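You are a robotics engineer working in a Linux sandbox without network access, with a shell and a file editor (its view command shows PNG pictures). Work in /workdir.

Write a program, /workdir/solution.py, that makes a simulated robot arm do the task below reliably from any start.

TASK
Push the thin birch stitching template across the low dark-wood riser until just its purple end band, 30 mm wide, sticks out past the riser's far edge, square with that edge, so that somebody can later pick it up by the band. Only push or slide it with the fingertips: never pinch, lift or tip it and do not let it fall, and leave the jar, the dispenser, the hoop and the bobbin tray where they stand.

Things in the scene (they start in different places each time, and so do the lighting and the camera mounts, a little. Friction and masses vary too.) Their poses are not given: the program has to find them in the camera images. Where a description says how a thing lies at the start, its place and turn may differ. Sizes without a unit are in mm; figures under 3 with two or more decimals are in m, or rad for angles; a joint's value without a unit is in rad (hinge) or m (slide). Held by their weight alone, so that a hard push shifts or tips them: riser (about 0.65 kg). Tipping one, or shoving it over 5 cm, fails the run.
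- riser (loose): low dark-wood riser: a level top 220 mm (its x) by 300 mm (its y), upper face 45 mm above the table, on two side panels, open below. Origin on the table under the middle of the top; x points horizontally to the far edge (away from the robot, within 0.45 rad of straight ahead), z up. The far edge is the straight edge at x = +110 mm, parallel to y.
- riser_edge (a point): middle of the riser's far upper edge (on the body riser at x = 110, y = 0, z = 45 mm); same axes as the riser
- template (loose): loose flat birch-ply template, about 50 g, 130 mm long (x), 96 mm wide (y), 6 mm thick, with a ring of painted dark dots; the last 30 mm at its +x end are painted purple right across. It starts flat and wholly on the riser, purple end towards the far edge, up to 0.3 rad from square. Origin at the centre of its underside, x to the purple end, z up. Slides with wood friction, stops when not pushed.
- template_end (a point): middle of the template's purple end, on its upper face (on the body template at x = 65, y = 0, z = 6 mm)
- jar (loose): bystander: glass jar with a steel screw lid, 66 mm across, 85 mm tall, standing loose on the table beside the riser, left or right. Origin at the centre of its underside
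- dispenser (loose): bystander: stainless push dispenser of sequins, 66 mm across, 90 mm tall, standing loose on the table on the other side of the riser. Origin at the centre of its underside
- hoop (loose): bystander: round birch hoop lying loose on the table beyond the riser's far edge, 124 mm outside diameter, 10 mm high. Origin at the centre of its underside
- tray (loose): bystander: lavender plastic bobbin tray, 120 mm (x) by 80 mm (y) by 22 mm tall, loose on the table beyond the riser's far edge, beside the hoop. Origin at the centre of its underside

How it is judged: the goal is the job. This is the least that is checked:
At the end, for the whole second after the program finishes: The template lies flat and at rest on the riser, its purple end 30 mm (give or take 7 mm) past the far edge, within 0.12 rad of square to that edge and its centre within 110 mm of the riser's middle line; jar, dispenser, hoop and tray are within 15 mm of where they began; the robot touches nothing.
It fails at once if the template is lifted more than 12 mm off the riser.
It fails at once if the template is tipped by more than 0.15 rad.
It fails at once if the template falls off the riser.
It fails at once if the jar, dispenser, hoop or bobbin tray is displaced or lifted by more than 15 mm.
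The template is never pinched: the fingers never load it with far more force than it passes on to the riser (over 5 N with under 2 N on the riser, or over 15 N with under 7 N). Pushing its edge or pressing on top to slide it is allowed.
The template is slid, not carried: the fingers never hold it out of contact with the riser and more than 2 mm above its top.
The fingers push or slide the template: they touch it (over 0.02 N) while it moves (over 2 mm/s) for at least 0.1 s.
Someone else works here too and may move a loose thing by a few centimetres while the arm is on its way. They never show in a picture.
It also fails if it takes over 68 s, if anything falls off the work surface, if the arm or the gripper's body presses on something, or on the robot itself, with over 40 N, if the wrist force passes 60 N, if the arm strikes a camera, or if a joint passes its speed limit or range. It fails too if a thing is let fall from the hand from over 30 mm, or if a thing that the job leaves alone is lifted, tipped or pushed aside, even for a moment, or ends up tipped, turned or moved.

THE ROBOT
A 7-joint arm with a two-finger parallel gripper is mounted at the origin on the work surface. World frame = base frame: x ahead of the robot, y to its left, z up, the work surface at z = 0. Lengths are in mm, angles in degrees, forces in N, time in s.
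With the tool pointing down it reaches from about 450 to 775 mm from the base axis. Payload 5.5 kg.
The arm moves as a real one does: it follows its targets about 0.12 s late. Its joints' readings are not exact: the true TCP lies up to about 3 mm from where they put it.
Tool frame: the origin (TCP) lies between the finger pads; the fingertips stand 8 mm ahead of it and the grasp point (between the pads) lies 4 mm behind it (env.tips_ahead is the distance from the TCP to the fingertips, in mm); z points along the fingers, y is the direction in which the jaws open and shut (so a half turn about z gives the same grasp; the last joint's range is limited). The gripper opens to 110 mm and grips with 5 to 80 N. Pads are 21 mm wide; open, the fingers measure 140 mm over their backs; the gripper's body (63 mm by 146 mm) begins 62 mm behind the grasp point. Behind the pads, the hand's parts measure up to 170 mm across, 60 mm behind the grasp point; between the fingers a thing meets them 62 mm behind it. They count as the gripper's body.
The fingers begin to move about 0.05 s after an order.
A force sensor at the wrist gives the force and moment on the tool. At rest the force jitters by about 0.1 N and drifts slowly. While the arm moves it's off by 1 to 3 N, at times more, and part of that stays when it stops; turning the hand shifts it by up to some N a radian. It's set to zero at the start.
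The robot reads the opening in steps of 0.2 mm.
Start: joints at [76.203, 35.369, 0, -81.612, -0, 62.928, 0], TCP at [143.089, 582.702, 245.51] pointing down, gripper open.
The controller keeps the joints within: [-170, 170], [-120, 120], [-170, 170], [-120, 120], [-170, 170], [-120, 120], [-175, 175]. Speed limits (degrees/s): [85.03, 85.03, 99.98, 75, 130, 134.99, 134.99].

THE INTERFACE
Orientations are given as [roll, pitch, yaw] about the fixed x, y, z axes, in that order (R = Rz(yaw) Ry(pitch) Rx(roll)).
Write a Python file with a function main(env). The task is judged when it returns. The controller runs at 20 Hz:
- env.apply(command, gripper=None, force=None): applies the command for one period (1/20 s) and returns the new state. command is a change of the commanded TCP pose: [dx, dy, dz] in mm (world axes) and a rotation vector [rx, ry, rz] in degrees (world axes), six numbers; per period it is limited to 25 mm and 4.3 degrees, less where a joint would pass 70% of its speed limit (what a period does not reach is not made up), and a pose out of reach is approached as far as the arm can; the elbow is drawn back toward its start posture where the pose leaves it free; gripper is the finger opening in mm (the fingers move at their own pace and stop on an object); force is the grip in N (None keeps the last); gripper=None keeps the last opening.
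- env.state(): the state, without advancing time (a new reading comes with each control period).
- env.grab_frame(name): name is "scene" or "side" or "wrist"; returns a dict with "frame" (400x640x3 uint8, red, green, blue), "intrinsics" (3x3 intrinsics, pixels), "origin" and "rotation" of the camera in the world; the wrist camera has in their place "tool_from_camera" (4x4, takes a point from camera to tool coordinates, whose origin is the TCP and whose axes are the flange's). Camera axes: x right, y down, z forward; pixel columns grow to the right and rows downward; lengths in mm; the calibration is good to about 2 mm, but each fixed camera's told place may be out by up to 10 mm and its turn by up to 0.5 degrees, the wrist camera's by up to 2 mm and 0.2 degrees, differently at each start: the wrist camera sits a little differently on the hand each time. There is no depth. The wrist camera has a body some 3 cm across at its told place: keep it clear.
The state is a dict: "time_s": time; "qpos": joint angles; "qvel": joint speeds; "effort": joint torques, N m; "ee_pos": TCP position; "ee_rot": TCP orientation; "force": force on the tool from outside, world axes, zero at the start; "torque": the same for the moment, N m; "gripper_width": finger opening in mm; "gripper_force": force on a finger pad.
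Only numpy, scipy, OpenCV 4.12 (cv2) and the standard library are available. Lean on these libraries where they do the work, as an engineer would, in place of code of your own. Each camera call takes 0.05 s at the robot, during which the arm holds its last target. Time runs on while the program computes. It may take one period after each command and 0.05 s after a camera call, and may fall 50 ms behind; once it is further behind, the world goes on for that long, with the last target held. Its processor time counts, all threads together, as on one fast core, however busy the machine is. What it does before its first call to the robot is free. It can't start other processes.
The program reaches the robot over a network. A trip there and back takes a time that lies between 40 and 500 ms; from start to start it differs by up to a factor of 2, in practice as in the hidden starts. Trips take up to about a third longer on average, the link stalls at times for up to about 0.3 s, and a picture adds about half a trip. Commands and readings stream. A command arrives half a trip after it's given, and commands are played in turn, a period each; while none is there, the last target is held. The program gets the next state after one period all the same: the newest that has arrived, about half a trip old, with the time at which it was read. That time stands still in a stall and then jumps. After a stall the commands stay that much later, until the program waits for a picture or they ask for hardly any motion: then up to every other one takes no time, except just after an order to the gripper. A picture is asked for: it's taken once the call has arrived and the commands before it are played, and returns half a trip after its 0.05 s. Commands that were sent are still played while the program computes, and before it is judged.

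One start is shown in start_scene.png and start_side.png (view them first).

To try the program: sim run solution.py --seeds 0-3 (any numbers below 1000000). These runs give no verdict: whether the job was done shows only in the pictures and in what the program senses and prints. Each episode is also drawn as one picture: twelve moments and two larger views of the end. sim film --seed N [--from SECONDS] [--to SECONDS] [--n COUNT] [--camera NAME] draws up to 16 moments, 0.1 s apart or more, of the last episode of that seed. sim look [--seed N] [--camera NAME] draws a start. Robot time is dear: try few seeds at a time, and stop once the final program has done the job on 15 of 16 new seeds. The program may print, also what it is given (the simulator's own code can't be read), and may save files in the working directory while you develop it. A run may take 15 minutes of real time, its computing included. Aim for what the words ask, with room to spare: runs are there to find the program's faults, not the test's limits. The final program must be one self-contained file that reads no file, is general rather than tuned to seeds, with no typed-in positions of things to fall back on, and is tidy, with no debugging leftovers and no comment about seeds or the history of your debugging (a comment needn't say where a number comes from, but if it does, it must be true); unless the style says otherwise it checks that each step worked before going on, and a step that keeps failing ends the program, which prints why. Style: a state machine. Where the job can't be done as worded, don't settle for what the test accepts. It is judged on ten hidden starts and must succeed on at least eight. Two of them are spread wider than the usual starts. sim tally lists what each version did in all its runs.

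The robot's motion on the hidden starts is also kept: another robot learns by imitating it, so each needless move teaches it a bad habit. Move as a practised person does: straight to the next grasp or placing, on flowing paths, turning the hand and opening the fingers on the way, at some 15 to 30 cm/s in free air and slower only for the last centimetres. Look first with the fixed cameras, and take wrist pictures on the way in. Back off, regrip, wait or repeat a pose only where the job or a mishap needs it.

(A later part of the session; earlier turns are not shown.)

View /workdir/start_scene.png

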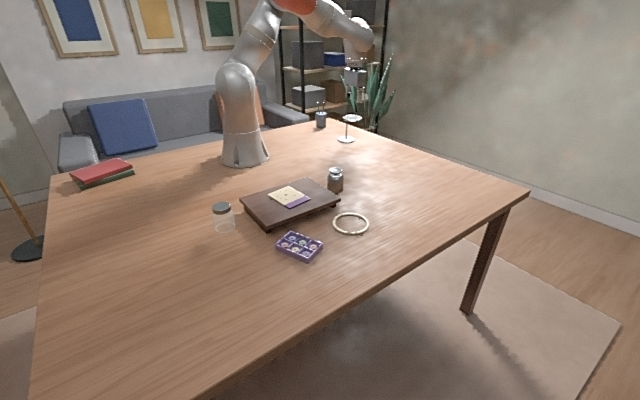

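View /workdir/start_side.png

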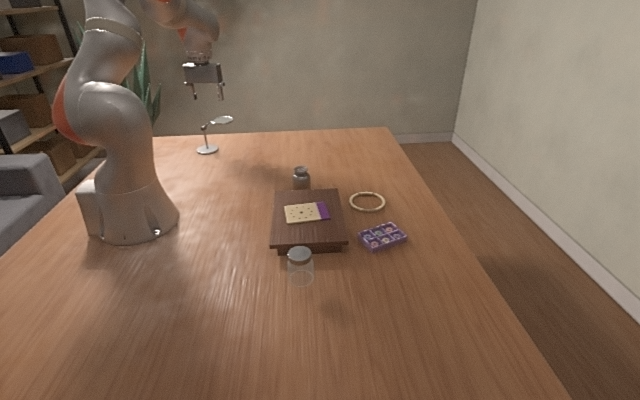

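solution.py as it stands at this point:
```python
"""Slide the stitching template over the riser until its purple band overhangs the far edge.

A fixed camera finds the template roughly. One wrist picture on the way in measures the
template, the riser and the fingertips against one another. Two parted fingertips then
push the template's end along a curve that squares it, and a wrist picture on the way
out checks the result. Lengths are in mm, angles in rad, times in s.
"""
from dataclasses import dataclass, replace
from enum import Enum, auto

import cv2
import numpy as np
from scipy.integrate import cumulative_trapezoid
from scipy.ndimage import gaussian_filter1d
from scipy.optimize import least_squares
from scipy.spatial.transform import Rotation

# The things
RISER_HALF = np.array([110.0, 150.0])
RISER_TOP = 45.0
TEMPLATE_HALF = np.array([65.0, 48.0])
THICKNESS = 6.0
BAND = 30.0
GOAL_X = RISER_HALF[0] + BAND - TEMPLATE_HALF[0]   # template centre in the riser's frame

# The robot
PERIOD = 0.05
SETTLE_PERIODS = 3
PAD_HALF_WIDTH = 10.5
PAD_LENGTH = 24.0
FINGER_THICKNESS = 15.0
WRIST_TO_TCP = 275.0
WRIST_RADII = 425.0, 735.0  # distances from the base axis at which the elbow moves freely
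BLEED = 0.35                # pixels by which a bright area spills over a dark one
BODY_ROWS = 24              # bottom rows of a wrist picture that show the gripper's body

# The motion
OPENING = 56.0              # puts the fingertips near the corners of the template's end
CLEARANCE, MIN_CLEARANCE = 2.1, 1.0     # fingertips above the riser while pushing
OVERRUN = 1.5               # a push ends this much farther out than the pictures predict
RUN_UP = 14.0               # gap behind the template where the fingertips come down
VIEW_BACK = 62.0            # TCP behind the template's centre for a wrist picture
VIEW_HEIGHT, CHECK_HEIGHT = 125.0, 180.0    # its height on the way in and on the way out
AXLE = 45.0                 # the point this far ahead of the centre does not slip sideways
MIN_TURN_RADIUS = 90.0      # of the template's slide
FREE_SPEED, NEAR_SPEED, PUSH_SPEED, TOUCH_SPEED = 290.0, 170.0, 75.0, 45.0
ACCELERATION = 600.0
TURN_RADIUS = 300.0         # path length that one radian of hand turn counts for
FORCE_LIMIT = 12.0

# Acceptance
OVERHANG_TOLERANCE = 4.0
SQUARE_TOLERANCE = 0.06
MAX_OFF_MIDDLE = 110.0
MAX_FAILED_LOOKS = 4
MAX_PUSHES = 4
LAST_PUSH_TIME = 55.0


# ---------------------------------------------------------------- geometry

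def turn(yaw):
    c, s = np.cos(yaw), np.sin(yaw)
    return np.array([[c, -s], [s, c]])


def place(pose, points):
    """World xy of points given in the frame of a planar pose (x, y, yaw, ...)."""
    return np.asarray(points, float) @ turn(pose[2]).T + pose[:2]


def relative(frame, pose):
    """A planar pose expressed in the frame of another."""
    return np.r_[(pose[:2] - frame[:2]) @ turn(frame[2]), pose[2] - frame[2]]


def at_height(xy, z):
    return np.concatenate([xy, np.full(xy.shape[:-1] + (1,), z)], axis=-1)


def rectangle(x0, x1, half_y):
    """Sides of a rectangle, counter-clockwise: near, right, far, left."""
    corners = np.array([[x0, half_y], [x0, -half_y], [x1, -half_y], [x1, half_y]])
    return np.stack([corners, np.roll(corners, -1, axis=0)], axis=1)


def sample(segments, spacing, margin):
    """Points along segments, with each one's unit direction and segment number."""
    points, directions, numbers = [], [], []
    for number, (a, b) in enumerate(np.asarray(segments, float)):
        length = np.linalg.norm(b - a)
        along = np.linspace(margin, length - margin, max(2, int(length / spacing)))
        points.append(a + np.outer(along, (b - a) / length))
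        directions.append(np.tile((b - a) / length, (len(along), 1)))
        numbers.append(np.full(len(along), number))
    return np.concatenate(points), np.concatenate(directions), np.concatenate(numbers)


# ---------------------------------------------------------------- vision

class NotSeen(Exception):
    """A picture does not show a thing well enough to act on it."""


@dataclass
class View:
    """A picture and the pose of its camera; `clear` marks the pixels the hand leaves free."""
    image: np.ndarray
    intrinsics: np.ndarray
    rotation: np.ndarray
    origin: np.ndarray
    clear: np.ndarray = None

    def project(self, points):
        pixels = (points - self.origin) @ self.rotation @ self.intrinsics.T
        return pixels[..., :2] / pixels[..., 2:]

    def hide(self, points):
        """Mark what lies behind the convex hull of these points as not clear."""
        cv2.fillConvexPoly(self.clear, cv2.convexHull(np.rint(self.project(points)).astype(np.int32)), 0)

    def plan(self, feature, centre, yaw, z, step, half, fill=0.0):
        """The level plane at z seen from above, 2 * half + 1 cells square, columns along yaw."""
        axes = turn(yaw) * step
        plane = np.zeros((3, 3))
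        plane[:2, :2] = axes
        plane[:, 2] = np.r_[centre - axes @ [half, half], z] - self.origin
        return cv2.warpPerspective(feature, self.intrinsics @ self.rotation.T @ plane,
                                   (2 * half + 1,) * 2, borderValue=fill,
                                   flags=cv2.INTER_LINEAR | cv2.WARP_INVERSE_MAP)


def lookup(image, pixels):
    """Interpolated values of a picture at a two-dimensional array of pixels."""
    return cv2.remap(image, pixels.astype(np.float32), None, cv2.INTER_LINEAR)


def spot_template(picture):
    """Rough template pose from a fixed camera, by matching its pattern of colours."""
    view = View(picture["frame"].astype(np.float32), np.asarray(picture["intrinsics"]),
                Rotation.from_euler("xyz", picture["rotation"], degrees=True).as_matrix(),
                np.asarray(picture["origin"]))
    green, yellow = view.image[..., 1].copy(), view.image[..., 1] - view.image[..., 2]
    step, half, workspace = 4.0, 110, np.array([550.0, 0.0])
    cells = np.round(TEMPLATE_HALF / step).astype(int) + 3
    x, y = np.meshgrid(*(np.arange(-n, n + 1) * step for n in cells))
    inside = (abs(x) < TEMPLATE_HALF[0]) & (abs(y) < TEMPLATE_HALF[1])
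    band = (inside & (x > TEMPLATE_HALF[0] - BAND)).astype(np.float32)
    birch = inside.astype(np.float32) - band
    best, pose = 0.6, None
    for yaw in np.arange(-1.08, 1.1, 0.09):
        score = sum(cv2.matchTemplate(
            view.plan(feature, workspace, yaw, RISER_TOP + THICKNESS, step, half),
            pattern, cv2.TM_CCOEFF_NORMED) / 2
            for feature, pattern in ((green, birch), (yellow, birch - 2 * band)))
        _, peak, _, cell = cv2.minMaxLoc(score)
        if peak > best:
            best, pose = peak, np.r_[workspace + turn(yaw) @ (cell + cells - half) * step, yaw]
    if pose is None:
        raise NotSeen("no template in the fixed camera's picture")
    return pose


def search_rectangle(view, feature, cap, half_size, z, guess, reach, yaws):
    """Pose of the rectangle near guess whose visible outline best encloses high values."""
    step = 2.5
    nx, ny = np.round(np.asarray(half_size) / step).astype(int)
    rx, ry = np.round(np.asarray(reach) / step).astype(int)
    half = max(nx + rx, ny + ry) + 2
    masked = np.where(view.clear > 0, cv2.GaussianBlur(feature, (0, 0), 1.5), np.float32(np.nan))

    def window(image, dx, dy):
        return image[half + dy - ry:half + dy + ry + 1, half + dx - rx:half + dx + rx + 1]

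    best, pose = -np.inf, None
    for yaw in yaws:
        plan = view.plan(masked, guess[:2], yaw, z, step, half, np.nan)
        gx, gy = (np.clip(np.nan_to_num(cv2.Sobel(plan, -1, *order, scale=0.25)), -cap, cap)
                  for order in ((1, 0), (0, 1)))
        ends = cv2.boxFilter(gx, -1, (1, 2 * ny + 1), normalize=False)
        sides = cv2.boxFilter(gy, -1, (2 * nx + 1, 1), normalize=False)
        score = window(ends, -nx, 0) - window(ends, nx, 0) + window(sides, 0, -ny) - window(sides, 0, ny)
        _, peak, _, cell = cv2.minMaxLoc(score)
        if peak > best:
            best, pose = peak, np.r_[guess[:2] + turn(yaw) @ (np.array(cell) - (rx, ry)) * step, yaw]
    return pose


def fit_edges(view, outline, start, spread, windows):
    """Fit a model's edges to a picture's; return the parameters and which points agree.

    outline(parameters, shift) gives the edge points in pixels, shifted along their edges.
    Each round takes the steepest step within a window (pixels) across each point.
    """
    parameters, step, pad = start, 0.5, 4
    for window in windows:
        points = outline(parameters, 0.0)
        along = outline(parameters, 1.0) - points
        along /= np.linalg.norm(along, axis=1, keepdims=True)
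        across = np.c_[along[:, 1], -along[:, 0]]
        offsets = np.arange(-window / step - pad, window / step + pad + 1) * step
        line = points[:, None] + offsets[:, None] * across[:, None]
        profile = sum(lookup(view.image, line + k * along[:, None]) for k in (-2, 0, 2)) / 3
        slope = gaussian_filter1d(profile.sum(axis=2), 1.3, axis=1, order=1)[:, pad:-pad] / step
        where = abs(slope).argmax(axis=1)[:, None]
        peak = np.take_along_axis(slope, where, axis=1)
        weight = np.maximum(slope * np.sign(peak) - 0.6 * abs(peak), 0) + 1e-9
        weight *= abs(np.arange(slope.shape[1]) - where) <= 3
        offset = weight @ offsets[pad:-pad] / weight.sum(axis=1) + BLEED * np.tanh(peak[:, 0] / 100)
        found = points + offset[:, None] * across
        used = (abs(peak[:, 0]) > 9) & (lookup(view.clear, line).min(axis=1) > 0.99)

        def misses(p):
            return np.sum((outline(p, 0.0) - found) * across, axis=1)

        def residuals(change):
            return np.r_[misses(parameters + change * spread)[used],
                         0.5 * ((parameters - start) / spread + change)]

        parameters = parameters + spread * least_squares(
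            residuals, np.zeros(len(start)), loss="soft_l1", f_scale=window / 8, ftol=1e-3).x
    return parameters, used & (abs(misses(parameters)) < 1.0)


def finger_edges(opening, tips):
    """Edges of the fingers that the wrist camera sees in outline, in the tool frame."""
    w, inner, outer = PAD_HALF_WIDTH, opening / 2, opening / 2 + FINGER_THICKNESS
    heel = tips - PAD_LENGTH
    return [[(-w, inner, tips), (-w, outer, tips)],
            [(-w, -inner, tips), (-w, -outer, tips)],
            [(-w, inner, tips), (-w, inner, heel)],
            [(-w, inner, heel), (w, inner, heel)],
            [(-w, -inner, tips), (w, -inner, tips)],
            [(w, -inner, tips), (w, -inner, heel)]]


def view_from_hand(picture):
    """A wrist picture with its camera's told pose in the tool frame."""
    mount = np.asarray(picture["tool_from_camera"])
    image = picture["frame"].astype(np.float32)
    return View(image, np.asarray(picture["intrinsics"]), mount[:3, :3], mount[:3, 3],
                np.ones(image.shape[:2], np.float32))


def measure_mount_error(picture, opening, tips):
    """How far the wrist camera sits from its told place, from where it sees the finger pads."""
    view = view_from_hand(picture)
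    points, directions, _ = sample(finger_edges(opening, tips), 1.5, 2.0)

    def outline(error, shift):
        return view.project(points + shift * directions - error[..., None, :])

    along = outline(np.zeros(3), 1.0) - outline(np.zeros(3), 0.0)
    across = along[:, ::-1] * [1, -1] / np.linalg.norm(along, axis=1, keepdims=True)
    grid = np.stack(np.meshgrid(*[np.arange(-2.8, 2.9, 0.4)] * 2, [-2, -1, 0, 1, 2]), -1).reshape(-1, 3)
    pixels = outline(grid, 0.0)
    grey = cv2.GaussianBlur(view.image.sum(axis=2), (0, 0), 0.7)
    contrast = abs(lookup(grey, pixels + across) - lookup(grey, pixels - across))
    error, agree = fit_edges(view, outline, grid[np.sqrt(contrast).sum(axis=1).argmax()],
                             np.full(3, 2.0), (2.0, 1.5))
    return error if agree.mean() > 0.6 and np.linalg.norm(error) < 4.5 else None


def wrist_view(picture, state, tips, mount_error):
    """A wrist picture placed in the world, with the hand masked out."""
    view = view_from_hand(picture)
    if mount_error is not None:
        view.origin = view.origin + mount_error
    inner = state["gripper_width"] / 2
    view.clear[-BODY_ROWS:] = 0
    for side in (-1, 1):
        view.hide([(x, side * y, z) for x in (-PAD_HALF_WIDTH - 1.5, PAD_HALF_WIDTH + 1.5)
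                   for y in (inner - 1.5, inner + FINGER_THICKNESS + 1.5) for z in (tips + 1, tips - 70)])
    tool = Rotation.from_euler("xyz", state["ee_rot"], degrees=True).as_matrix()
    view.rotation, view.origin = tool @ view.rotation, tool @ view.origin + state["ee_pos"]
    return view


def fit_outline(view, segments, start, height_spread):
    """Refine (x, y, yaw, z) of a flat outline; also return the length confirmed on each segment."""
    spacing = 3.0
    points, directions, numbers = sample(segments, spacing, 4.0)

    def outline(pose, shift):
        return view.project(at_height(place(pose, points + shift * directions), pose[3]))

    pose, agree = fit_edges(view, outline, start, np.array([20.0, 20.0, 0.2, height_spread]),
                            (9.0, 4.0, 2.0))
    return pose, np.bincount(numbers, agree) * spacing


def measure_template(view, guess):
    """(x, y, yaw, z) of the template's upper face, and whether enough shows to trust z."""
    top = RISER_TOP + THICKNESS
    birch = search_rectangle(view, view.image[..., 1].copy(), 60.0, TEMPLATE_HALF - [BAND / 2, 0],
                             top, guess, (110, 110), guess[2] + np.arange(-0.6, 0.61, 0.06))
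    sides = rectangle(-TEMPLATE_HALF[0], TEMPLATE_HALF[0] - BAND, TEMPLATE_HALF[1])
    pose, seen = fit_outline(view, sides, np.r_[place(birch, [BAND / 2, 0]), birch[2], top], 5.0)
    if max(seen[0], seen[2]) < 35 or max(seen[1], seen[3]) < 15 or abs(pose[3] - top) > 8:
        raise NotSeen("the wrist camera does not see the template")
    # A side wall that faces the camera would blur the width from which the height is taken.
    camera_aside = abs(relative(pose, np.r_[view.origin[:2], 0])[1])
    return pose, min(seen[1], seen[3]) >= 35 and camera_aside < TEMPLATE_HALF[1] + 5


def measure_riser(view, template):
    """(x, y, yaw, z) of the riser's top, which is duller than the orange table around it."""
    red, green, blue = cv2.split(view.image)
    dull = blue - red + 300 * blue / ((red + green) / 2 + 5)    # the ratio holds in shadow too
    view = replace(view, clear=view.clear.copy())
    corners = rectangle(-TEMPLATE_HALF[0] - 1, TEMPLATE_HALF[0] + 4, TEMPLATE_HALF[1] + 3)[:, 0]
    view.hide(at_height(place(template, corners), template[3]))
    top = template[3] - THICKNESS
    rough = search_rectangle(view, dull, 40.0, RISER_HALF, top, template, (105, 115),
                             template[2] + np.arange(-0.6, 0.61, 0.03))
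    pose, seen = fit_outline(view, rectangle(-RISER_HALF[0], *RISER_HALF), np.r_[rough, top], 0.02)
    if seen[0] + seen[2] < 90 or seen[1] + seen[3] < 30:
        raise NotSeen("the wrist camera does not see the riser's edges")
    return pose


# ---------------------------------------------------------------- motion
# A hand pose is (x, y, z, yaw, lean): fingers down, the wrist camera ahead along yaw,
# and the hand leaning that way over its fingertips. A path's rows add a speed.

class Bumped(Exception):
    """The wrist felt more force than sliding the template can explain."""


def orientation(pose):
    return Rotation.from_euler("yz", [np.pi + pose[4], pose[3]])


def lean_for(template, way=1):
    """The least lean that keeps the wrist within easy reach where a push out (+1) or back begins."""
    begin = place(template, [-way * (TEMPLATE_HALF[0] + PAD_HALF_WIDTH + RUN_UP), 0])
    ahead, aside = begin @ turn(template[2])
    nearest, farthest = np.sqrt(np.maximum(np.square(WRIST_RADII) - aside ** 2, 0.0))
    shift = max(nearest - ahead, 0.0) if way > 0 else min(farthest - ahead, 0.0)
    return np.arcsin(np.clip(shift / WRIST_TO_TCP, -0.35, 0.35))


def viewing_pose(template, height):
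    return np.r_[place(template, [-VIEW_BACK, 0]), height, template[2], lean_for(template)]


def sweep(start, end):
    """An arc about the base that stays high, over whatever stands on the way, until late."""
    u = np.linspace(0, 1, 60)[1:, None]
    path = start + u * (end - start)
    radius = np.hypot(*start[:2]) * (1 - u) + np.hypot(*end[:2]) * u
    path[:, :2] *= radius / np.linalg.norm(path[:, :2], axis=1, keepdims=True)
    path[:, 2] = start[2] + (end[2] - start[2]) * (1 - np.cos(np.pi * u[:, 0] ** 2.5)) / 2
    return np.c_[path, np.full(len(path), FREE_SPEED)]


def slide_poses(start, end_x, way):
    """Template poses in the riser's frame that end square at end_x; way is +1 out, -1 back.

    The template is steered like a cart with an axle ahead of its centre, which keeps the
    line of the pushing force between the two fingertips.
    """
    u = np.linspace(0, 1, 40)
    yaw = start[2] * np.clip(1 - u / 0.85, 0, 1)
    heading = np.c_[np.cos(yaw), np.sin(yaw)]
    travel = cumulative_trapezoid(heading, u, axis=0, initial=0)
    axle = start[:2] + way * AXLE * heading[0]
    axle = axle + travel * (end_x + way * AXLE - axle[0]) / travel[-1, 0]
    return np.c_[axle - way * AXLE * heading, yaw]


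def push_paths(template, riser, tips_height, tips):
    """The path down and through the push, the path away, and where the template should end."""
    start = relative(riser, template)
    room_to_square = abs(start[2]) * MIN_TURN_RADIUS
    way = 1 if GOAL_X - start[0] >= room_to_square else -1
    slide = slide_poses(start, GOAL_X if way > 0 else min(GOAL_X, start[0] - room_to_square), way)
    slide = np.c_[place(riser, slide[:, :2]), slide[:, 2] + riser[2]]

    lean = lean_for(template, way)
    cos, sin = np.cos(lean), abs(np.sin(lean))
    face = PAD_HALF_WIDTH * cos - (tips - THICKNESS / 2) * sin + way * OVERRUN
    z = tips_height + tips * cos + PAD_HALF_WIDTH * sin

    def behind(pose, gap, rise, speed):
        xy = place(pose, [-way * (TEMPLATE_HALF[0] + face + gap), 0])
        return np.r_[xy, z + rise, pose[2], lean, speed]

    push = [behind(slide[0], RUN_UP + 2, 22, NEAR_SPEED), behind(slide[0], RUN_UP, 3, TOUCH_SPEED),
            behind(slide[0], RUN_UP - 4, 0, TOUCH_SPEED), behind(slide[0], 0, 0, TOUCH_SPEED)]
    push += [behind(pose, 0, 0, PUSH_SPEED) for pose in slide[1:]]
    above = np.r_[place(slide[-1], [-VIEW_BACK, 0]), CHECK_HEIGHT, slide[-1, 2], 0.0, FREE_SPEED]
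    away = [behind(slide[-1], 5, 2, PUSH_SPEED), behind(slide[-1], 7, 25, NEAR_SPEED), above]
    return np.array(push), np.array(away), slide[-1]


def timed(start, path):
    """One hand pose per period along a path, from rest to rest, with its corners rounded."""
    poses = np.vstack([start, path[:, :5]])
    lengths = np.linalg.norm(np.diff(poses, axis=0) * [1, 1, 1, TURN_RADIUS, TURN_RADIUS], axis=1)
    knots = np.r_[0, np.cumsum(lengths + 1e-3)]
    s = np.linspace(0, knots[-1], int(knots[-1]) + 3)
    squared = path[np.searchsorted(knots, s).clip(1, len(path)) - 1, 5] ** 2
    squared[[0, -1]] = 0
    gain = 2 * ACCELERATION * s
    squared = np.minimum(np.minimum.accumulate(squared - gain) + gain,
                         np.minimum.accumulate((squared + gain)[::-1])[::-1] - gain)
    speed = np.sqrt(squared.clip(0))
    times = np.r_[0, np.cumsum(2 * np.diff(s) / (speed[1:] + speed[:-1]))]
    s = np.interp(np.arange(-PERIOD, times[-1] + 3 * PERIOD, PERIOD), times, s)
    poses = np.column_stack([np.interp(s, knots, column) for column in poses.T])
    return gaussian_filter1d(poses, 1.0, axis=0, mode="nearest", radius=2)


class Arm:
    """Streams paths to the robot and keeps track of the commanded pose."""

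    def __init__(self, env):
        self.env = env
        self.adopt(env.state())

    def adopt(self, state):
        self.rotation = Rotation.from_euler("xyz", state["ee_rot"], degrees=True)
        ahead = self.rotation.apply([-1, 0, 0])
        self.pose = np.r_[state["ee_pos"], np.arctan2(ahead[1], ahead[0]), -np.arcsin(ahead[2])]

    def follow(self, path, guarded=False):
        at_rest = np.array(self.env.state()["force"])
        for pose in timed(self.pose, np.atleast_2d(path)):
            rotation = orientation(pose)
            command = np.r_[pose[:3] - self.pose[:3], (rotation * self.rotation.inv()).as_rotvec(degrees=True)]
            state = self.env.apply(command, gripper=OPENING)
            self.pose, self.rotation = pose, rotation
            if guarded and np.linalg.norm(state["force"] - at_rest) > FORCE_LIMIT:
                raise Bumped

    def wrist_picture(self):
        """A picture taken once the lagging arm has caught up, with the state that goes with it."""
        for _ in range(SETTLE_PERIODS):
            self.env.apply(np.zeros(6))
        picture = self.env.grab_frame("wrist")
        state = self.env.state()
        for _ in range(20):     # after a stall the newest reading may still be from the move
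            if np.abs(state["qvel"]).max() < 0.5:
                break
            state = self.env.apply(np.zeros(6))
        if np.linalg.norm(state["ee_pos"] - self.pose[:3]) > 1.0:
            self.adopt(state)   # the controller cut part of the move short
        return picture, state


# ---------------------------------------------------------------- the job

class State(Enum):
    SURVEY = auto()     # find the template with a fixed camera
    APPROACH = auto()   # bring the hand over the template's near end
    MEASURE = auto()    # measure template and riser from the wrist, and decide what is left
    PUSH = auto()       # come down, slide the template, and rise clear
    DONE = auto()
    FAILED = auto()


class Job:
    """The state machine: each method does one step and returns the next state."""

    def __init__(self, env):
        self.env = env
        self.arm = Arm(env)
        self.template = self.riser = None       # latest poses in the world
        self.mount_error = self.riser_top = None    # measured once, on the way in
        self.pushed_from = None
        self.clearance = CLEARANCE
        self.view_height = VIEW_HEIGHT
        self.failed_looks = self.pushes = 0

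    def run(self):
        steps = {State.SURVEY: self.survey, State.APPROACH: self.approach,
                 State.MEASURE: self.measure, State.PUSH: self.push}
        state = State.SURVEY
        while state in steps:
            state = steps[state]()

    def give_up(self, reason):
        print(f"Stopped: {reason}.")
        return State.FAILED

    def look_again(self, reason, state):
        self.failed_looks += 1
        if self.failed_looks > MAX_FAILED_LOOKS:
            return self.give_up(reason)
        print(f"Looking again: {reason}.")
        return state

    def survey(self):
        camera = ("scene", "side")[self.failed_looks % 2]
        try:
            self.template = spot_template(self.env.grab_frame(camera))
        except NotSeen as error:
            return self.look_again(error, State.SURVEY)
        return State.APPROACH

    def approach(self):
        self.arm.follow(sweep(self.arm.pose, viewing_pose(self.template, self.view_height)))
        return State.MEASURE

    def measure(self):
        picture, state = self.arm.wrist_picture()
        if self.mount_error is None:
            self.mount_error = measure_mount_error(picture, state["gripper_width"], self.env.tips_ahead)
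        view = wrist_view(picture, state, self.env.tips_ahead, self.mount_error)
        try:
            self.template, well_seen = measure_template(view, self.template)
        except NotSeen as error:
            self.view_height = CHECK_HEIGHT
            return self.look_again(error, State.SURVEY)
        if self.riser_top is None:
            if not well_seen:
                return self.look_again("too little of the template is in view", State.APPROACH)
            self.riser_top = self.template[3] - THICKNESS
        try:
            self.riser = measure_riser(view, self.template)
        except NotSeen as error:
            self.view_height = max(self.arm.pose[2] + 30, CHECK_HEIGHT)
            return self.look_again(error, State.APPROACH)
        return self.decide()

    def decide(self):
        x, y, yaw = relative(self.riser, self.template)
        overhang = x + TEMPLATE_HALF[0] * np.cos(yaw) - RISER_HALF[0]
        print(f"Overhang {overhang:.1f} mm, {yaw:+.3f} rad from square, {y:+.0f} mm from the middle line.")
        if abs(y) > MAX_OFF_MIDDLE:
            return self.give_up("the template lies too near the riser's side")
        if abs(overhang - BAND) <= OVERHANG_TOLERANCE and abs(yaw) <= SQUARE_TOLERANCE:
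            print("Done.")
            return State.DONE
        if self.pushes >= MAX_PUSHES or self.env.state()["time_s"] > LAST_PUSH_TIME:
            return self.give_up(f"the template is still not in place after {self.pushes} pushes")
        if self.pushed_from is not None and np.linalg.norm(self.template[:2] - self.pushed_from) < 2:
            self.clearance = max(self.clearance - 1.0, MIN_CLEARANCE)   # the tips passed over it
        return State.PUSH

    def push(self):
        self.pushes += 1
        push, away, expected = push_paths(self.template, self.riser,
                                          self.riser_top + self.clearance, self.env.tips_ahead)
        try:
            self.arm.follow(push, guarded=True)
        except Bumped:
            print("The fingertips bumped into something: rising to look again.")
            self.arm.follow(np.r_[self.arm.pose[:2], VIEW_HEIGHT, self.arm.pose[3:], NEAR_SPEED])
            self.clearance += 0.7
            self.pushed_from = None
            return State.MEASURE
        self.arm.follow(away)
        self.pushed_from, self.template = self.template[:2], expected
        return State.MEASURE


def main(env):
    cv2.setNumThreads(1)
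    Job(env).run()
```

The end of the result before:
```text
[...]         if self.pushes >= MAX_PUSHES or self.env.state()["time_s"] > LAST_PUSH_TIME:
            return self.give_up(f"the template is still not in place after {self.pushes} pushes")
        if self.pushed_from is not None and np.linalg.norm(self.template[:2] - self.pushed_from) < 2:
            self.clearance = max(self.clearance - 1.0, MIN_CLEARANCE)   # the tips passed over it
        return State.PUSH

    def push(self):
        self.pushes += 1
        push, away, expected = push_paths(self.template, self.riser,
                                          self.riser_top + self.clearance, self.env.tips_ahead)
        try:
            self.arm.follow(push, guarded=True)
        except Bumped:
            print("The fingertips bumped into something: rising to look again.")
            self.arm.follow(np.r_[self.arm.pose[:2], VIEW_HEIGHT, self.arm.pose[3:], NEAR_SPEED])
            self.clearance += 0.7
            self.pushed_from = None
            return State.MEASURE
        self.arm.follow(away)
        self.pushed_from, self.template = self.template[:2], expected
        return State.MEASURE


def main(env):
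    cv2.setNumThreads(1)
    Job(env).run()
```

```bash
cd /workdir; python3 - <<'E'
s=open('solution.py').read()
def rep(a,b):
    global s
    assert s.count(a)==1,a
    s=s.replace(a,b)
rep("    step, half, workspace = 4.0, 110, np.array([550.0, 0.0])\n","    step = 4.0\n    half = int(WORKSPACE_HALF / step)\n")
rep("view.plan(feature, workspace, yaw","view.plan(feature, WORKSPACE, yaw")
rep("np.r_[workspace + turn(yaw)","np.r_[WORKSPACE + turn(yaw)")
rep("best, pose = 0.6, None","best, pose = MIN_MATCH, None")
rep("BLEED = 0.35 ","\n# The pictures\nWORKSPACE, WORKSPACE_HALF = np.array([550.0, 0.0]), 440.0   # the square searched for the template\nMIN_MATCH = 0.6             # least correlation with the template's colour pattern\nBLEED = 0.35 ")
rep('''    """How far the wrist camera sits from its told place, from where it sees the finger pads."""''','''    """The wrist camera's offset from its told place, judged by the finger pads; None if unclear."""''')
rep("        cv2.fillConvexPoly(self.clear, cv2.convexHull(np.rint(self.project(points)).astype(np.int32)), 0)","        hull = cv2.convexHull(np.rint(self.project(points)).astype(np.int32))\n        cv2.fillConvexPoly(self.clear, hull, 0)")
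rep("        score = window(ends, -nx, 0) - window(ends, nx, 0) + window(sides, 0, -ny) - window(sides, 0, ny)","        score = (window(ends, -nx, 0) - window(ends, nx, 0)\n                 + window(sides, 0, -ny) - window(sides, 0, ny))")
rep("    grid = np.stack(np.meshgrid(*[np.arange(-2.8, 2.9, 0.4)] * 2, [-2, -1, 0, 1, 2]), -1).reshape(-1, 3)","    sideways, lengthways = np.arange(-2.8, 2.9, 0.4), np.arange(-2, 3)\n    grid = np.stack(np.meshgrid(sideways, sideways, lengthways), axis=-1).reshape(-1, 3)")
rep("FINGER_THICKNESS + 1.5) for z in (tips + 1, tips - 70)])","FINGER_THICKNESS + 1.5)\n                   for z in (tips + 1, tips - 70)])")
rep("            command = np.r_[pose[:3] - self.pose[:3], (rotation * self.rotation.inv()).as_rotvec(degrees=True)]\n            state = self.env.apply(command, gripper=OPENING)","            twist = (rotation * self.rotation.inv()).as_rotvec(degrees=True)\n            state = self.env.apply(np.r_[pose[:3] - self.pose[:3], twist], gripper=OPENING)")
rep("    squared[[0, -1]] = 0\n    gain = 2 * ACCELERATION * s\n","    squared[[0, -1]] = 0\n    gain = 2 * ACCELERATION * s     # limits the squared speed, forwards and backwards\n")
rep('''        if self.mount_error is None:
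            self.mount_error = measure_mount_error(picture, state["gripper_width"], self.env.tips_ahead)
        view = wrist_view(picture, state, self.env.tips_ahead, self.mount_error)''','''        tips = self.env.tips_ahead
        if self.mount_error is None:
            self.mount_error = measure_mount_error(picture, state["gripper_width"], tips)
        if self.mount_error is None:
            print("The finger pads are unclear: going by the wrist camera's told place.")
        view = wrist_view(picture, state, tips, self.mount_error)''')
rep("TURN_RADIUS = 300.0         # path","TURN_LENGTH = 300.0         # path")
rep("[1, 1, 1, TURN_RADIUS, TURN_RADIUS]","[1, 1, 1, TURN_LENGTH, TURN_LENGTH]")
open('solution.py','w').write(s)
E
for s in $(seq 100 129); do p=$(sim look --seed $s --camera scene | sed 's/picture: //'); cp $p data/look_${s}_scene.png; done
python3 - <<'E'
import solution as S,pickle,glob,cv2,numpy as np
f=pickle.load(open(sorted(glob.glob('data/start*'))[1],'rb'))['scene']
mm=cv2.minMaxLoc; pk=[]
def g(x): r=mm(x); pk.append(r[1]); return r
cv2.minMaxLoc=g
for s in range(100,130):
    f['frame']=cv2.imread(f'data/look_{s}_scene.png')[...,::-1].copy(); pk.clear()
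    print(s,S.spot_template(f).round(2),round(max(pk),2),round(min(pk),2))
E
sim run solution.py --seeds 200-207 | grep -v drawn
```

```text
100 [ 5.8255e+02 -2.2190e+01 -1.8000e-01] 0.88 0.57
101 [ 5.9086e+02  9.6720e+01 -9.0000e-02] 0.9 0.56
102 [ 4.41e+02 -6.23e+00 -9.00e-02] 0.89 0.57
103 [ 4.5416e+02 -2.0622e+02  4.5000e-01] 0.91 0.56
104 [ 5.1458e+02  1.3300e+02 -3.6000e-01] 0.84 0.57
105 [534.  44.  -0.] 0.9 0.55
106 [ 5.5107e+02 -1.6460e+01 -1.8000e-01] 0.88 0.56
107 [445.01 -81.59   0.54] 0.87 0.56
108 [ 4.6233e+02 -5.2090e+01  9.0000e-02] 0.89 0.57
109 [ 4.9132e+02 -9.6500e+00 -1.8000e-01] 0.88 0.56
110 [ 5.2568e+02 -4.5080e+01  1.8000e-01] 0.9 0.54
111 [ 4.2659e+02 -1.4903e+02  3.6000e-01] 0.89 0.55
112 [464.55 106.86  -0.63] 0.83 0.61
113 [ 5.6323e+02 -3.9000e+01 -1.8000e-01] 0.91 0.56
114 [ 4.5128e+02 -1.7246e+02  1.8000e-01] 0.9 0.54
115 [ 5.8841e+02 -1.3878e+02  2.7000e-01] 0.89 0.57
116 [5.1679e+02 1.8830e+02 4.5000e-01] 0.9 0.53
117 [ 5.4568e+02 -2.0250e+02 -1.8000e-01] 0.9 0.54
118 [ 5.1007e+02  1.3614e+02 -9.0000e-02] 0.87 0.54
119 [550.47 143.22  -0.63] 0.85 0.58
120 [ 5.2211e+02 -2.5200e+00  9.0000e-02] 0.88 0.56
121 [ 582. -112.   -0.] 0.89 0.55
122 [534.25 -65.18  -0.54] 0.87 0.55
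123 [ 6.1183e+02  2.8010e+01 -3.6000e-01] 0.89 0.58
124 [5.1052e+02 1.4264e+02 2.7000e-01] 0.88 0.54
125 [ 5.7564e+02  1.0612e+02 -9.0000e-02] 0.88 0.55
126 [549.95  42.52   0.72] 0.87 0.56
127 [473.83 -59.65   0.54] 0.92 0.54
128 [4.3702e+02 5.8700e+00 9.0000e-02] 0.85 0.54
129 [ 5.2508e+02 -8.9900e+01  2.7000e-01] 0.91 0.56
seed 200: ran (11.27 s, 0.25 s of it while the program computed)
  peaks (forces smoothed over 0.04 s; joint_speed as a share of its limit): {'wrist_N': 2.33, 'joint_speed': 0.38}
  printed:
    Overhang -51.5 mm, -0.079 rad from square, +4 mm from the middle line.
    Overhang 30.8 mm, +0.005 rad from square, -3 mm from the middle line.
    Done.
seed 201: ran (11.16 s, 0.28 s of it while the program computed)
  peaks (forces smoothed over 0.04 s; joint_speed as a share of its limit): {'wrist_N': 1.99, 'joint_speed': 0.29}
  printed:
    Overhang -46.9 mm, +0.025 rad from square, +2 mm from the middle line.
    Overhang 29.8 mm, -0.001 rad from square, +3 mm from the middle line.
    Done.
seed 202: ran (12.01 s, 0.19 s of it while the program computed)
  peaks (forces smoothed over 0.04 s; joint_speed as a share of its limit): {'wrist_N': 2.2, 'joint_speed': 0.33}
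  printed:
    Overhang -62.0 mm, +0.202 rad from square, -4 mm from the middle line.
    Overhang 30.3 mm, +0.002 rad from square, +12 mm from the middle line.
    Done.
seed 203: ran (11.15 s, 0.12 s of it while the program computed)
  peaks (forces smoothed over 0.04 s; joint_speed as a share of its limit): {'wrist_N': 4.12, 'joint_speed': 0.26}
  printed:
    Overhang -60.5 mm, -0.040 rad from square, +26 mm from the middle line.
    Overhang 30.3 mm, +0.007 rad from square, +23 mm from the middle line.
    Done.
seed 204: ran (11.67 s, 0.21 s of it while the program computed)
  peaks (forces smoothed over 0.04 s; joint_speed as a share of its limit): {'wrist_N': 3.68, 'joint_speed': 0.26}
  printed:
    Overhang -72.4 mm, -0.133 rad from square, -21 mm from the middle line.
    Overhang 30.8 mm, -0.003 rad from square, -34 mm from the middle line.
    Done.
seed 205: ran (13.07 s, 0.2 s of it while the program computed)
  peaks (forces smoothed over 0.04 s; joint_speed as a share of its limit): {'wrist_N': 3.96, 'joint_speed': 0.31}
  printed:
    Overhang -57.9 mm, -0.244 rad from square, -25 mm from the middle line.
    Overhang 29.3 mm, +0.001 rad from square, -45 mm from the middle line.
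    Done.
seed 206: ran (12.03 s, 0.19 s of it while the program computed)
  peaks (forces smoothed over 0.04 s; joint_speed as a share of its limit): {'wrist_N': 1.61, 'joint_speed': 0.3}
  printed:
    Overhang -40.8 mm, +0.213 rad from square, -28 mm from the middle line.
    Overhang 29.9 mm, +0.006 rad from square, -12 mm from the middle line.
    Done.
seed 207: ran (10.97 s, 0.17 s of it while the program computed)
  peaks (forces smoothed over 0.04 s; joint_speed as a share of its limit): {'wrist_N': 4.57, 'joint_speed': 0.38}
  printed:
    Overhang -43.9 mm, -0.131 rad from square, -0 mm from the middle line.
    Overhang 31.5 mm, +0.002 rad from square, -12 mm from the middle line.
    Done.
8 run
```

```bash
cd /workdir; python3 - <<'E'
s=open('solution.py').read()
s=s.replace("MIN_MATCH = 0.6  ","MIN_MATCH = 0.68 ").replace("-0.35, 0.35))","-0.45, 0.45))")
open('solution.py','w').write(s)
E
sim run solution.py --seeds 102,103,107,111,112,114,126,128
```

```text
seed 102: ran (11.28 s, 0.19 s of it while the program computed)
  peaks (forces smoothed over 0.04 s; joint_speed as a share of its limit): {'wrist_N': 1.81, 'joint_speed': 0.42}
  printed:
    Overhang -47.6 mm, +0.038 rad from square, -1 mm from the middle line.
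    Overhang 31.3 mm, +0.003 rad from square, +0 mm from the middle line.
    Done.
seed 103: ran (11.93 s, 0.21 s of it while the program computed)
  peaks (forces smoothed over 0.04 s; joint_speed as a share of its limit): {'wrist_N': 1.59, 'joint_speed': 0.36}
  printed:
    Overhang -42.0 mm, +0.089 rad from square, -27 mm from the middle line.
    Overhang 30.8 mm, +0.006 rad from square, -21 mm from the middle line.
    Done.
seed 107: ran (11.78 s, 0.24 s of it while the program computed)
  peaks (forces smoothed over 0.04 s; joint_speed as a share of its limit): {'wrist_N': 4.84, 'joint_speed': 0.36}
  printed:
    Overhang -57.1 mm, +0.292 rad from square, -30 mm from the middle line.
    Overhang 30.6 mm, +0.002 rad from square, -6 mm from the middle line.
    Done.
seed 111: ran (12.71 s, 0.18 s of it while the program computed)
  peaks (forces smoothed over 0.04 s; joint_speed as a share of its limit): {'wrist_N': 2.03, 'joint_speed': 0.33}
  printed:
    Overhang -46.9 mm, +0.279 rad from square, -27 mm from the middle line.
    Overhang 30.5 mm, +0.004 rad from square, -6 mm from the middle line.
    Done.
seed 112: ran (11.22 s, 0.17 s of it while the program computed)
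  peaks (forces smoothed over 0.04 s; joint_speed as a share of its limit): {'wrist_N': 1.6, 'joint_speed': 0.25}
  printed:
    Overhang -69.8 mm, -0.145 rad from square, +0 mm from the middle line.
    Overhang 30.4 mm, +0.001 rad from square, -13 mm from the middle line.
    Done.
seed 114: ran (11.27 s, 0.07 s of it while the program computed)
  peaks (forces smoothed over 0.04 s; joint_speed as a share of its limit): {'wrist_N': 2.29, 'joint_speed': 0.33}
  printed:
    Overhang -49.9 mm, +0.009 rad from square, +11 mm from the middle line.
    Overhang 30.9 mm, -0.002 rad from square, +11 mm from the middle line.
    Done.
seed 126: ran (11.46 s, 0.15 s of it while the program computed)
  peaks (forces smoothed over 0.04 s; joint_speed as a share of its limit): {'wrist_N': 2.51, 'joint_speed': 0.32}
  printed:
    Overhang -69.0 mm, +0.265 rad from square, -27 mm from the middle line.
    Overhang 30.1 mm, +0.001 rad from square, -5 mm from the middle line.
    Done.
seed 128: ran (11.92 s, 0.18 s of it while the program computed)
  peaks (forces smoothed over 0.04 s; joint_speed as a share of its limit): {'wrist_N': 1.7, 'joint_speed': 0.33}
  printed:
    Overhang -69.9 mm, +0.203 rad from square, +6 mm from the middle line.
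    Overhang 30.1 mm, -0.001 rad from square, +23 mm from the middle line.
    Done.
seed 102 drawn, picture: /workdir/pics/film_42_102.png
seed 103 drawn, picture: /workdir/pics/film_42_103.png
seed 107 drawn, picture: /workdir/pics/film_42_107.png
seed 111 drawn, picture: /workdir/pics/film_42_111.png
seed 112 drawn, picture: /workdir/pics/film_42_112.png
seed 114 drawn, picture: /workdir/pics/film_42_114.png
seed 126 drawn, picture: /workdir/pics/film_42_126.png
seed 128 drawn, picture: /workdir/pics/film_42_128.png
8 run
```

```bash
cd /workdir; sim run solution.py --seeds 5000-5007 | tee final.log | grep -v drawn; python3 - <<'E'
import cv2,numpy as np,re
fs=[f'pics/film_42_{s}.png' for s in (102,103,107,111,112,114,126,128)]+re.findall(r'picture: (\S+)',open('final.log').read())
t=[cv2.resize(cv2.imread(f)[675:],None,fx=.55,fy=.55,interpolation=cv2.INTER_AREA) for f in fs]; t+=[t[0]*0]*2
cv2.imwrite('m.png',np.vstack([np.hstack(t[i:i+3]) for i in range(0,18,3)]))
E
sim tally; sim film --seed 128 --from 3.5 --to 10 --n 16 --camera side
```

View /workdir/m.png

```text
seed 5000: ran (12.23 s, 0.15 s of it while the program computed)
  peaks (forces smoothed over 0.04 s; joint_speed as a share of its limit): {'wrist_N': 2.74, 'joint_speed': 0.33}
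  printed:
    Overhang -67.8 mm, -0.253 rad from square, +1 mm from the middle line.
    Overhang 30.7 mm, +0.003 rad from square, -22 mm from the middle line.
    Done.
seed 5001: ran (11.35 s, 0.21 s of it while the program computed)
  peaks (forces smoothed over 0.04 s; joint_speed as a share of its limit): {'wrist_N': 4.14, 'joint_speed': 0.28}
  printed:
    Overhang -44.3 mm, -0.119 rad from square, +7 mm from the middle line.
    Overhang 30.5 mm, -0.000 rad from square, -3 mm from the middle line.
    Done.
seed 5002: ran (11.42 s, 0.21 s of it while the program computed)
  peaks (forces smoothed over 0.04 s; joint_speed as a share of its limit): {'wrist_N': 1.7, 'joint_speed': 0.23}
  printed:
    Overhang -61.1 mm, -0.079 rad from square, -15 mm from the middle line.
    Overhang 29.8 mm, +0.001 rad from square, -22 mm from the middle line.
    Done.
seed 5003: ran (12.0 s, 0.27 s of it while the program computed)
  peaks (forces smoothed over 0.04 s; joint_speed as a share of its limit): {'wrist_N': 1.61, 'joint_speed': 0.29}
  printed:
    Overhang -56.9 mm, +0.087 rad from square, +10 mm from the middle line.
    Overhang 30.2 mm, -0.002 rad from square, +17 mm from the middle line.
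    Done.
seed 5004: ran (10.82 s, 0.16 s of it while the program computed)
  peaks (forces smoothed over 0.04 s; joint_speed as a share of its limit): {'wrist_N': 2.72, 'joint_speed': 0.3}
  printed:
    Overhang -69.4 mm, -0.039 rad from square, -8 mm from the middle line.
    Overhang 30.2 mm, +0.004 rad from square, -11 mm from the middle line.
    Done.
seed 5005: ran (11.33 s, 0.18 s of it while the program computed)
  peaks (forces smoothed over 0.04 s; joint_speed as a share of its limit): {'wrist_N': 1.98, 'joint_speed': 0.43}
  printed:
    Overhang -41.3 mm, -0.230 rad from square, +3 mm from the middle line.
    Overhang 31.1 mm, +0.002 rad from square, -15 mm from the middle line.
    Done.
seed 5006: ran (10.49 s, 0.17 s of it while the program computed)
  peaks (forces smoothed over 0.04 s; joint_speed as a share of its limit): {'wrist_N': 3.53, 'joint_speed': 0.28}
  printed:
    Overhang -54.7 mm, -0.008 rad from square, +13 mm from the middle line.
    Overhang 30.3 mm, +0.002 rad from square, +12 mm from the middle line.
    Done.
seed 5007: ran (11.52 s, 0.18 s of it while the program computed)
  peaks (forces smoothed over 0.04 s; joint_speed as a share of its limit): {'wrist_N': 1.75, 'joint_speed': 0.31}
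  printed:
    Overhang -71.0 mm, +0.229 rad from square, -33 mm from the middle line.
    Overhang 29.8 mm, +0.000 rad from square, -14 mm from the middle line.
    Done.
8 run
version 1, probe.py: 2 runs, on seeds 0-1; peak wrist force 0 N, highest fall 0 mm, largest shift of a thing to be left alone 0 mm
version 2, probe.py: 4 runs, on seeds 0,3,6,10; peak wrist force 6 N, highest fall 0 mm, largest shift of a thing to be left alone 0 mm
version 3, probe.py: 4 runs, on seeds 0-3; peak wrist force 42 N, highest fall 0 mm, largest shift of a thing to be left alone 0 mm
version 4, probe.py: 8 runs, on seeds 4-11; peak wrist force 4 N, highest fall 0 mm, largest shift of a thing to be left alone 0 mm
version 5, probe.py: 6 runs, on seeds 1-3,5-6,9; peak wrist force 3 N, highest fall 0 mm, largest shift of a thing to be left alone 0 mm
version 6, probe.py: 2 runs, on seeds 1,3; peak wrist force 2 N, highest fall 0 mm, largest shift of a thing to be left alone 0 mm
version 7, solution.py: 8 runs, on seeds 200-207; peak wrist force 5 N, highest fall 0 mm, largest shift of a thing to be left alone 0 mm
version 8, solution.py as it stands: 16 runs, on seeds 102-103,107,111-112,114,126,128,5000-5007; peak wrist force 5 N, highest fall 0 mm, largest shift of a thing to be left alone 0 mm
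picture: /workdir/pics/part_0_128.png
```

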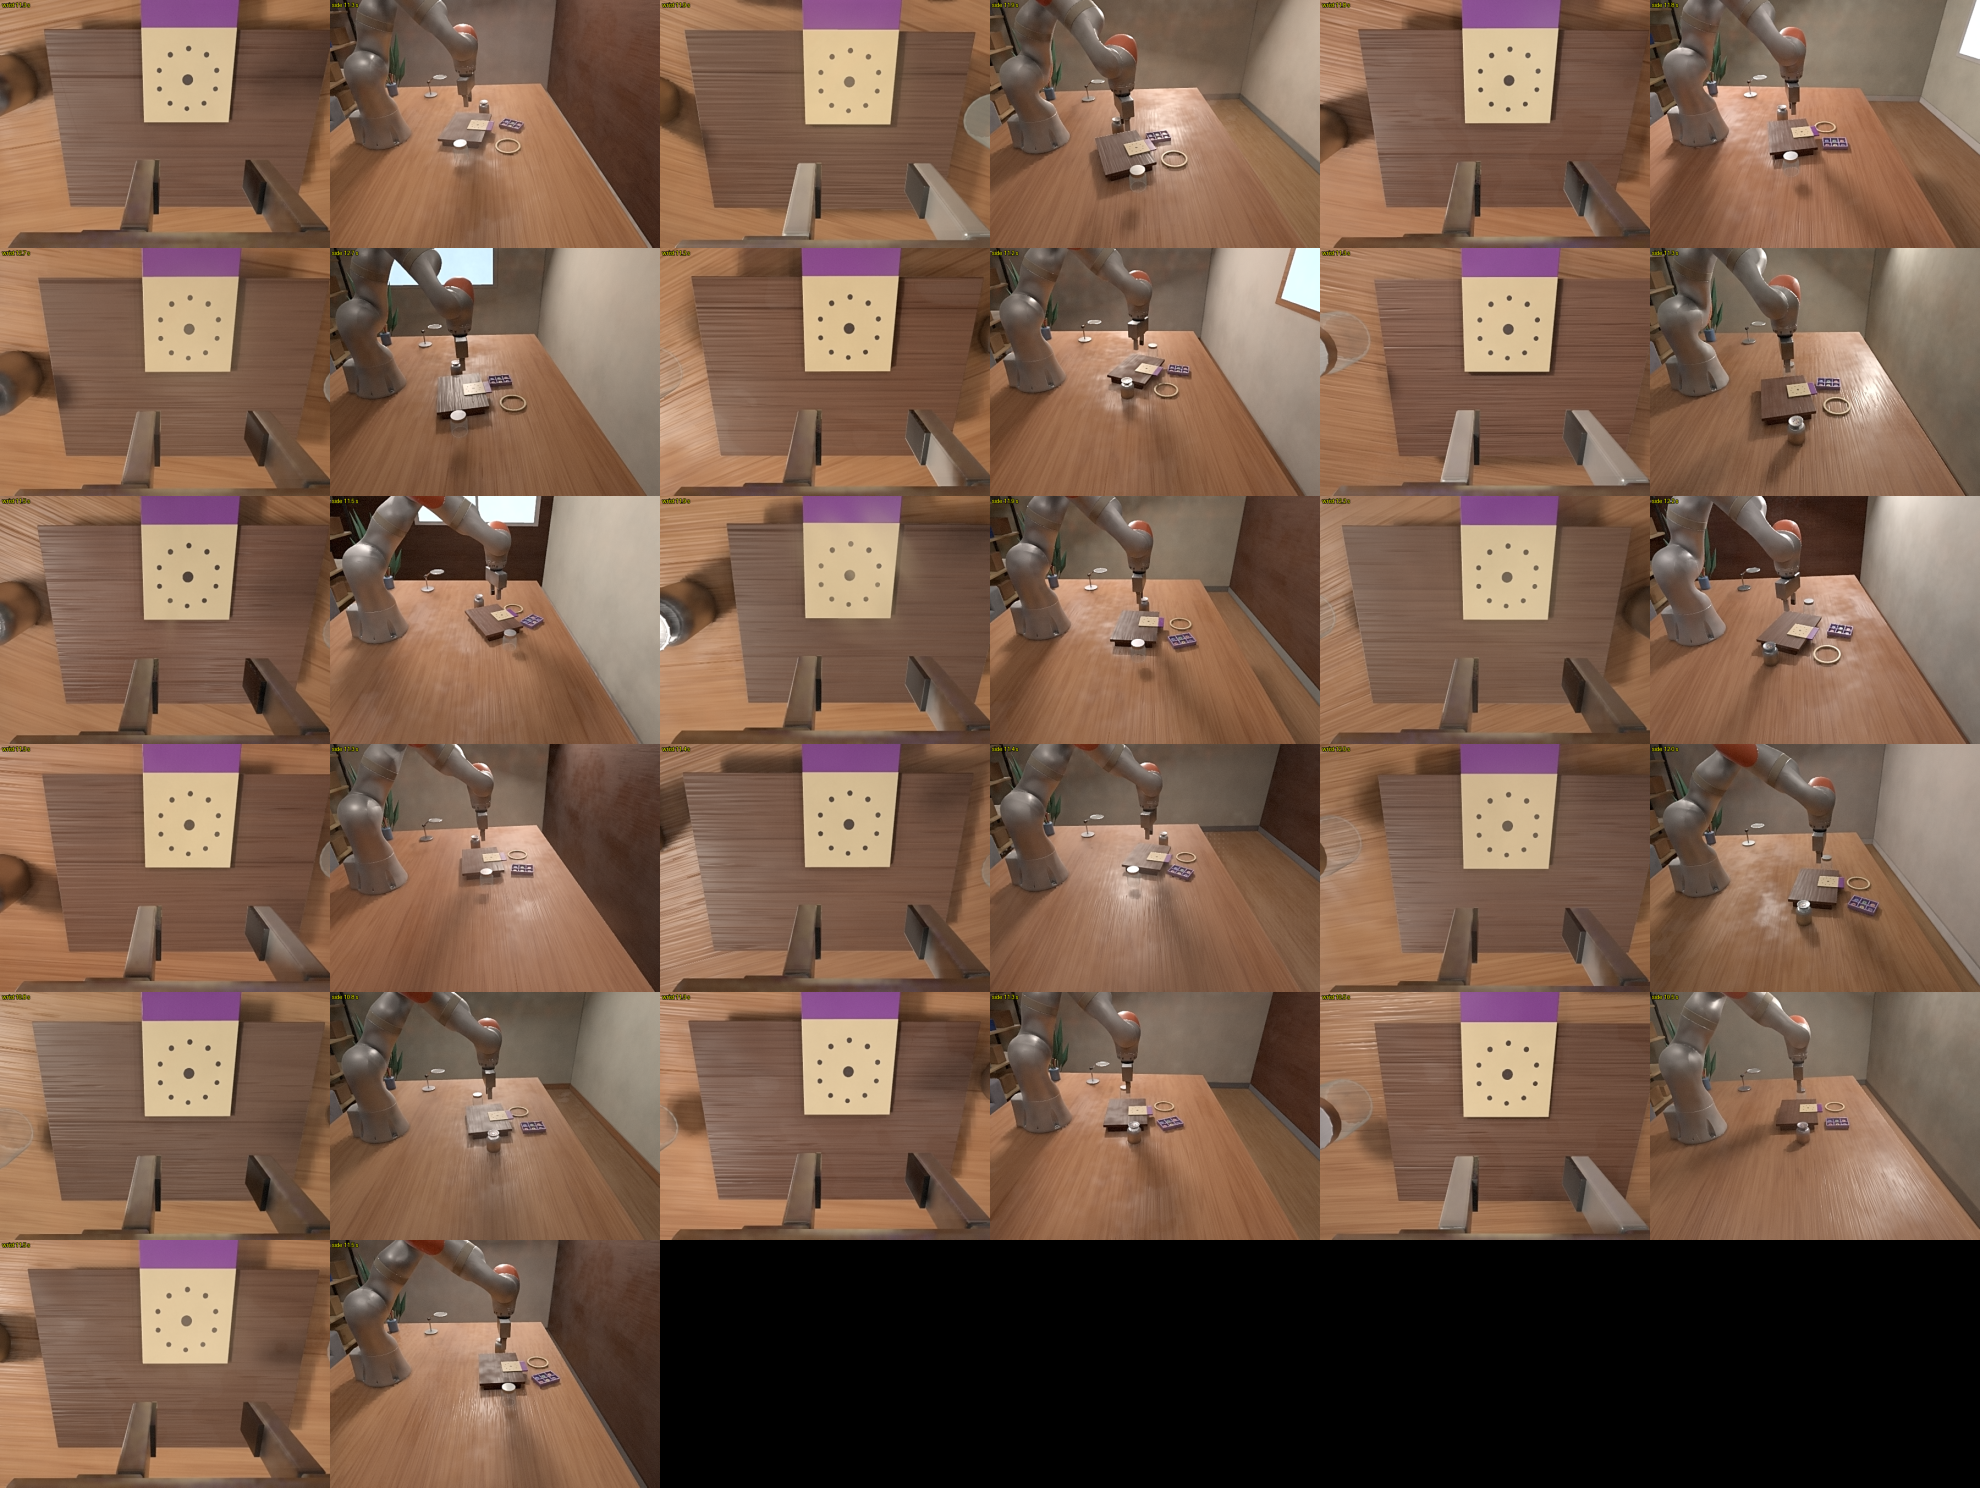

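View /workdir/pics/part_0_128.png

```bash
cd /workdir; rm -rf probe.py rec.py fault.py touch.py vis.py t?.py m*.png d.png final.log data __pycache__; ls; sed -n 17,62p solution.py; sim tally | tail -1
```

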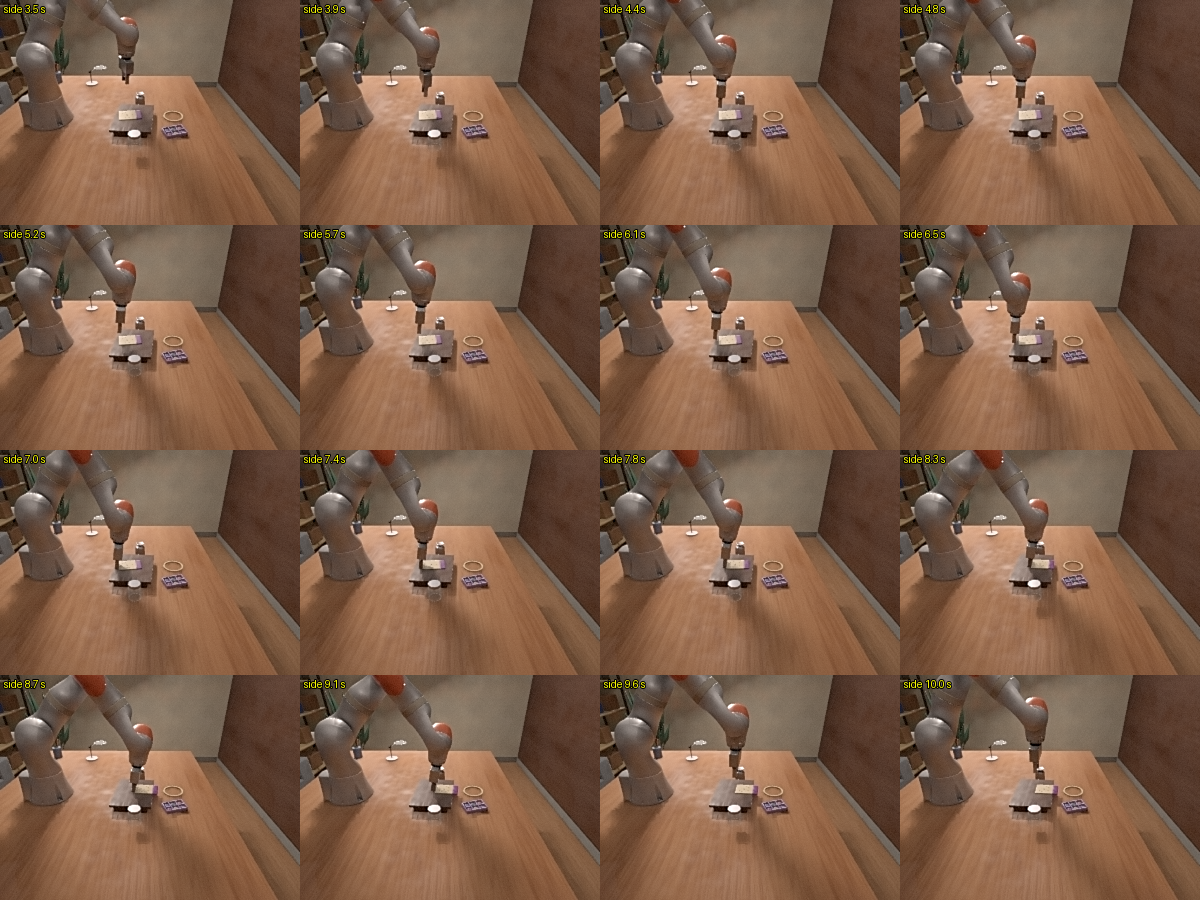

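```text
pics
solution.py
start_scene.png
start_side.png

# The things
RISER_HALF = np.array([110.0, 150.0])
RISER_TOP = 45.0
TEMPLATE_HALF = np.array([65.0, 48.0])
THICKNESS = 6.0
BAND = 30.0
GOAL_X = RISER_HALF[0] + BAND - TEMPLATE_HALF[0]   # template centre in the riser's frame

# The robot
PERIOD = 0.05
SETTLE_PERIODS = 3
PAD_HALF_WIDTH = 10.5
PAD_LENGTH = 24.0
FINGER_THICKNESS = 15.0
WRIST_TO_TCP = 275.0
WRIST_RADII = 425.0, 735.0  # distances from the base axis at which the elbow moves freely

# The pictures
WORKSPACE, WORKSPACE_HALF = np.array([550.0, 0.0]), 440.0   # the square searched for the template
MIN_MATCH = 0.68            # least correlation with the template's colour pattern
BLEED = 0.35                # pixels by which a bright area spills over a dark one
BODY_ROWS = 24              # bottom rows of a wrist picture that show the gripper's body

# The motion
OPENING = 56.0              # puts the fingertips near the corners of the template's end
CLEARANCE, MIN_CLEARANCE = 2.1, 1.0     # fingertips above the riser while pushing
OVERRUN = 1.5               # a push ends this much farther out than the pictures predict
RUN_UP = 14.0               # gap behind the template where the fingertips come down
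VIEW_BACK = 62.0            # TCP behind the template's centre for a wrist picture
VIEW_HEIGHT, CHECK_HEIGHT = 125.0, 180.0    # its height on the way in and on the way out
AXLE = 45.0                 # the point this far ahead of the centre does not slip sideways
MIN_TURN_RADIUS = 90.0      # of the template's slide
FREE_SPEED, NEAR_SPEED, PUSH_SPEED, TOUCH_SPEED = 290.0, 170.0, 75.0, 45.0
ACCELERATION = 600.0
TURN_LENGTH = 300.0         # path length that one radian of hand turn counts for
FORCE_LIMIT = 12.0

# Acceptance
OVERHANG_TOLERANCE = 4.0
SQUARE_TOLERANCE = 0.06
MAX_OFF_MIDDLE = 110.0
MAX_FAILED_LOOKS = 4
MAX_PUSHES = 4
LAST_PUSH_TIME = 55.0

version 8, solution.py as it stands: 16 runs, on seeds 102-103,107,111-112,114,126,128,5000-5007; peak wrist force 5 N, highest fall 0 mm, largest shift of a thing to be left alone 0 mm
```

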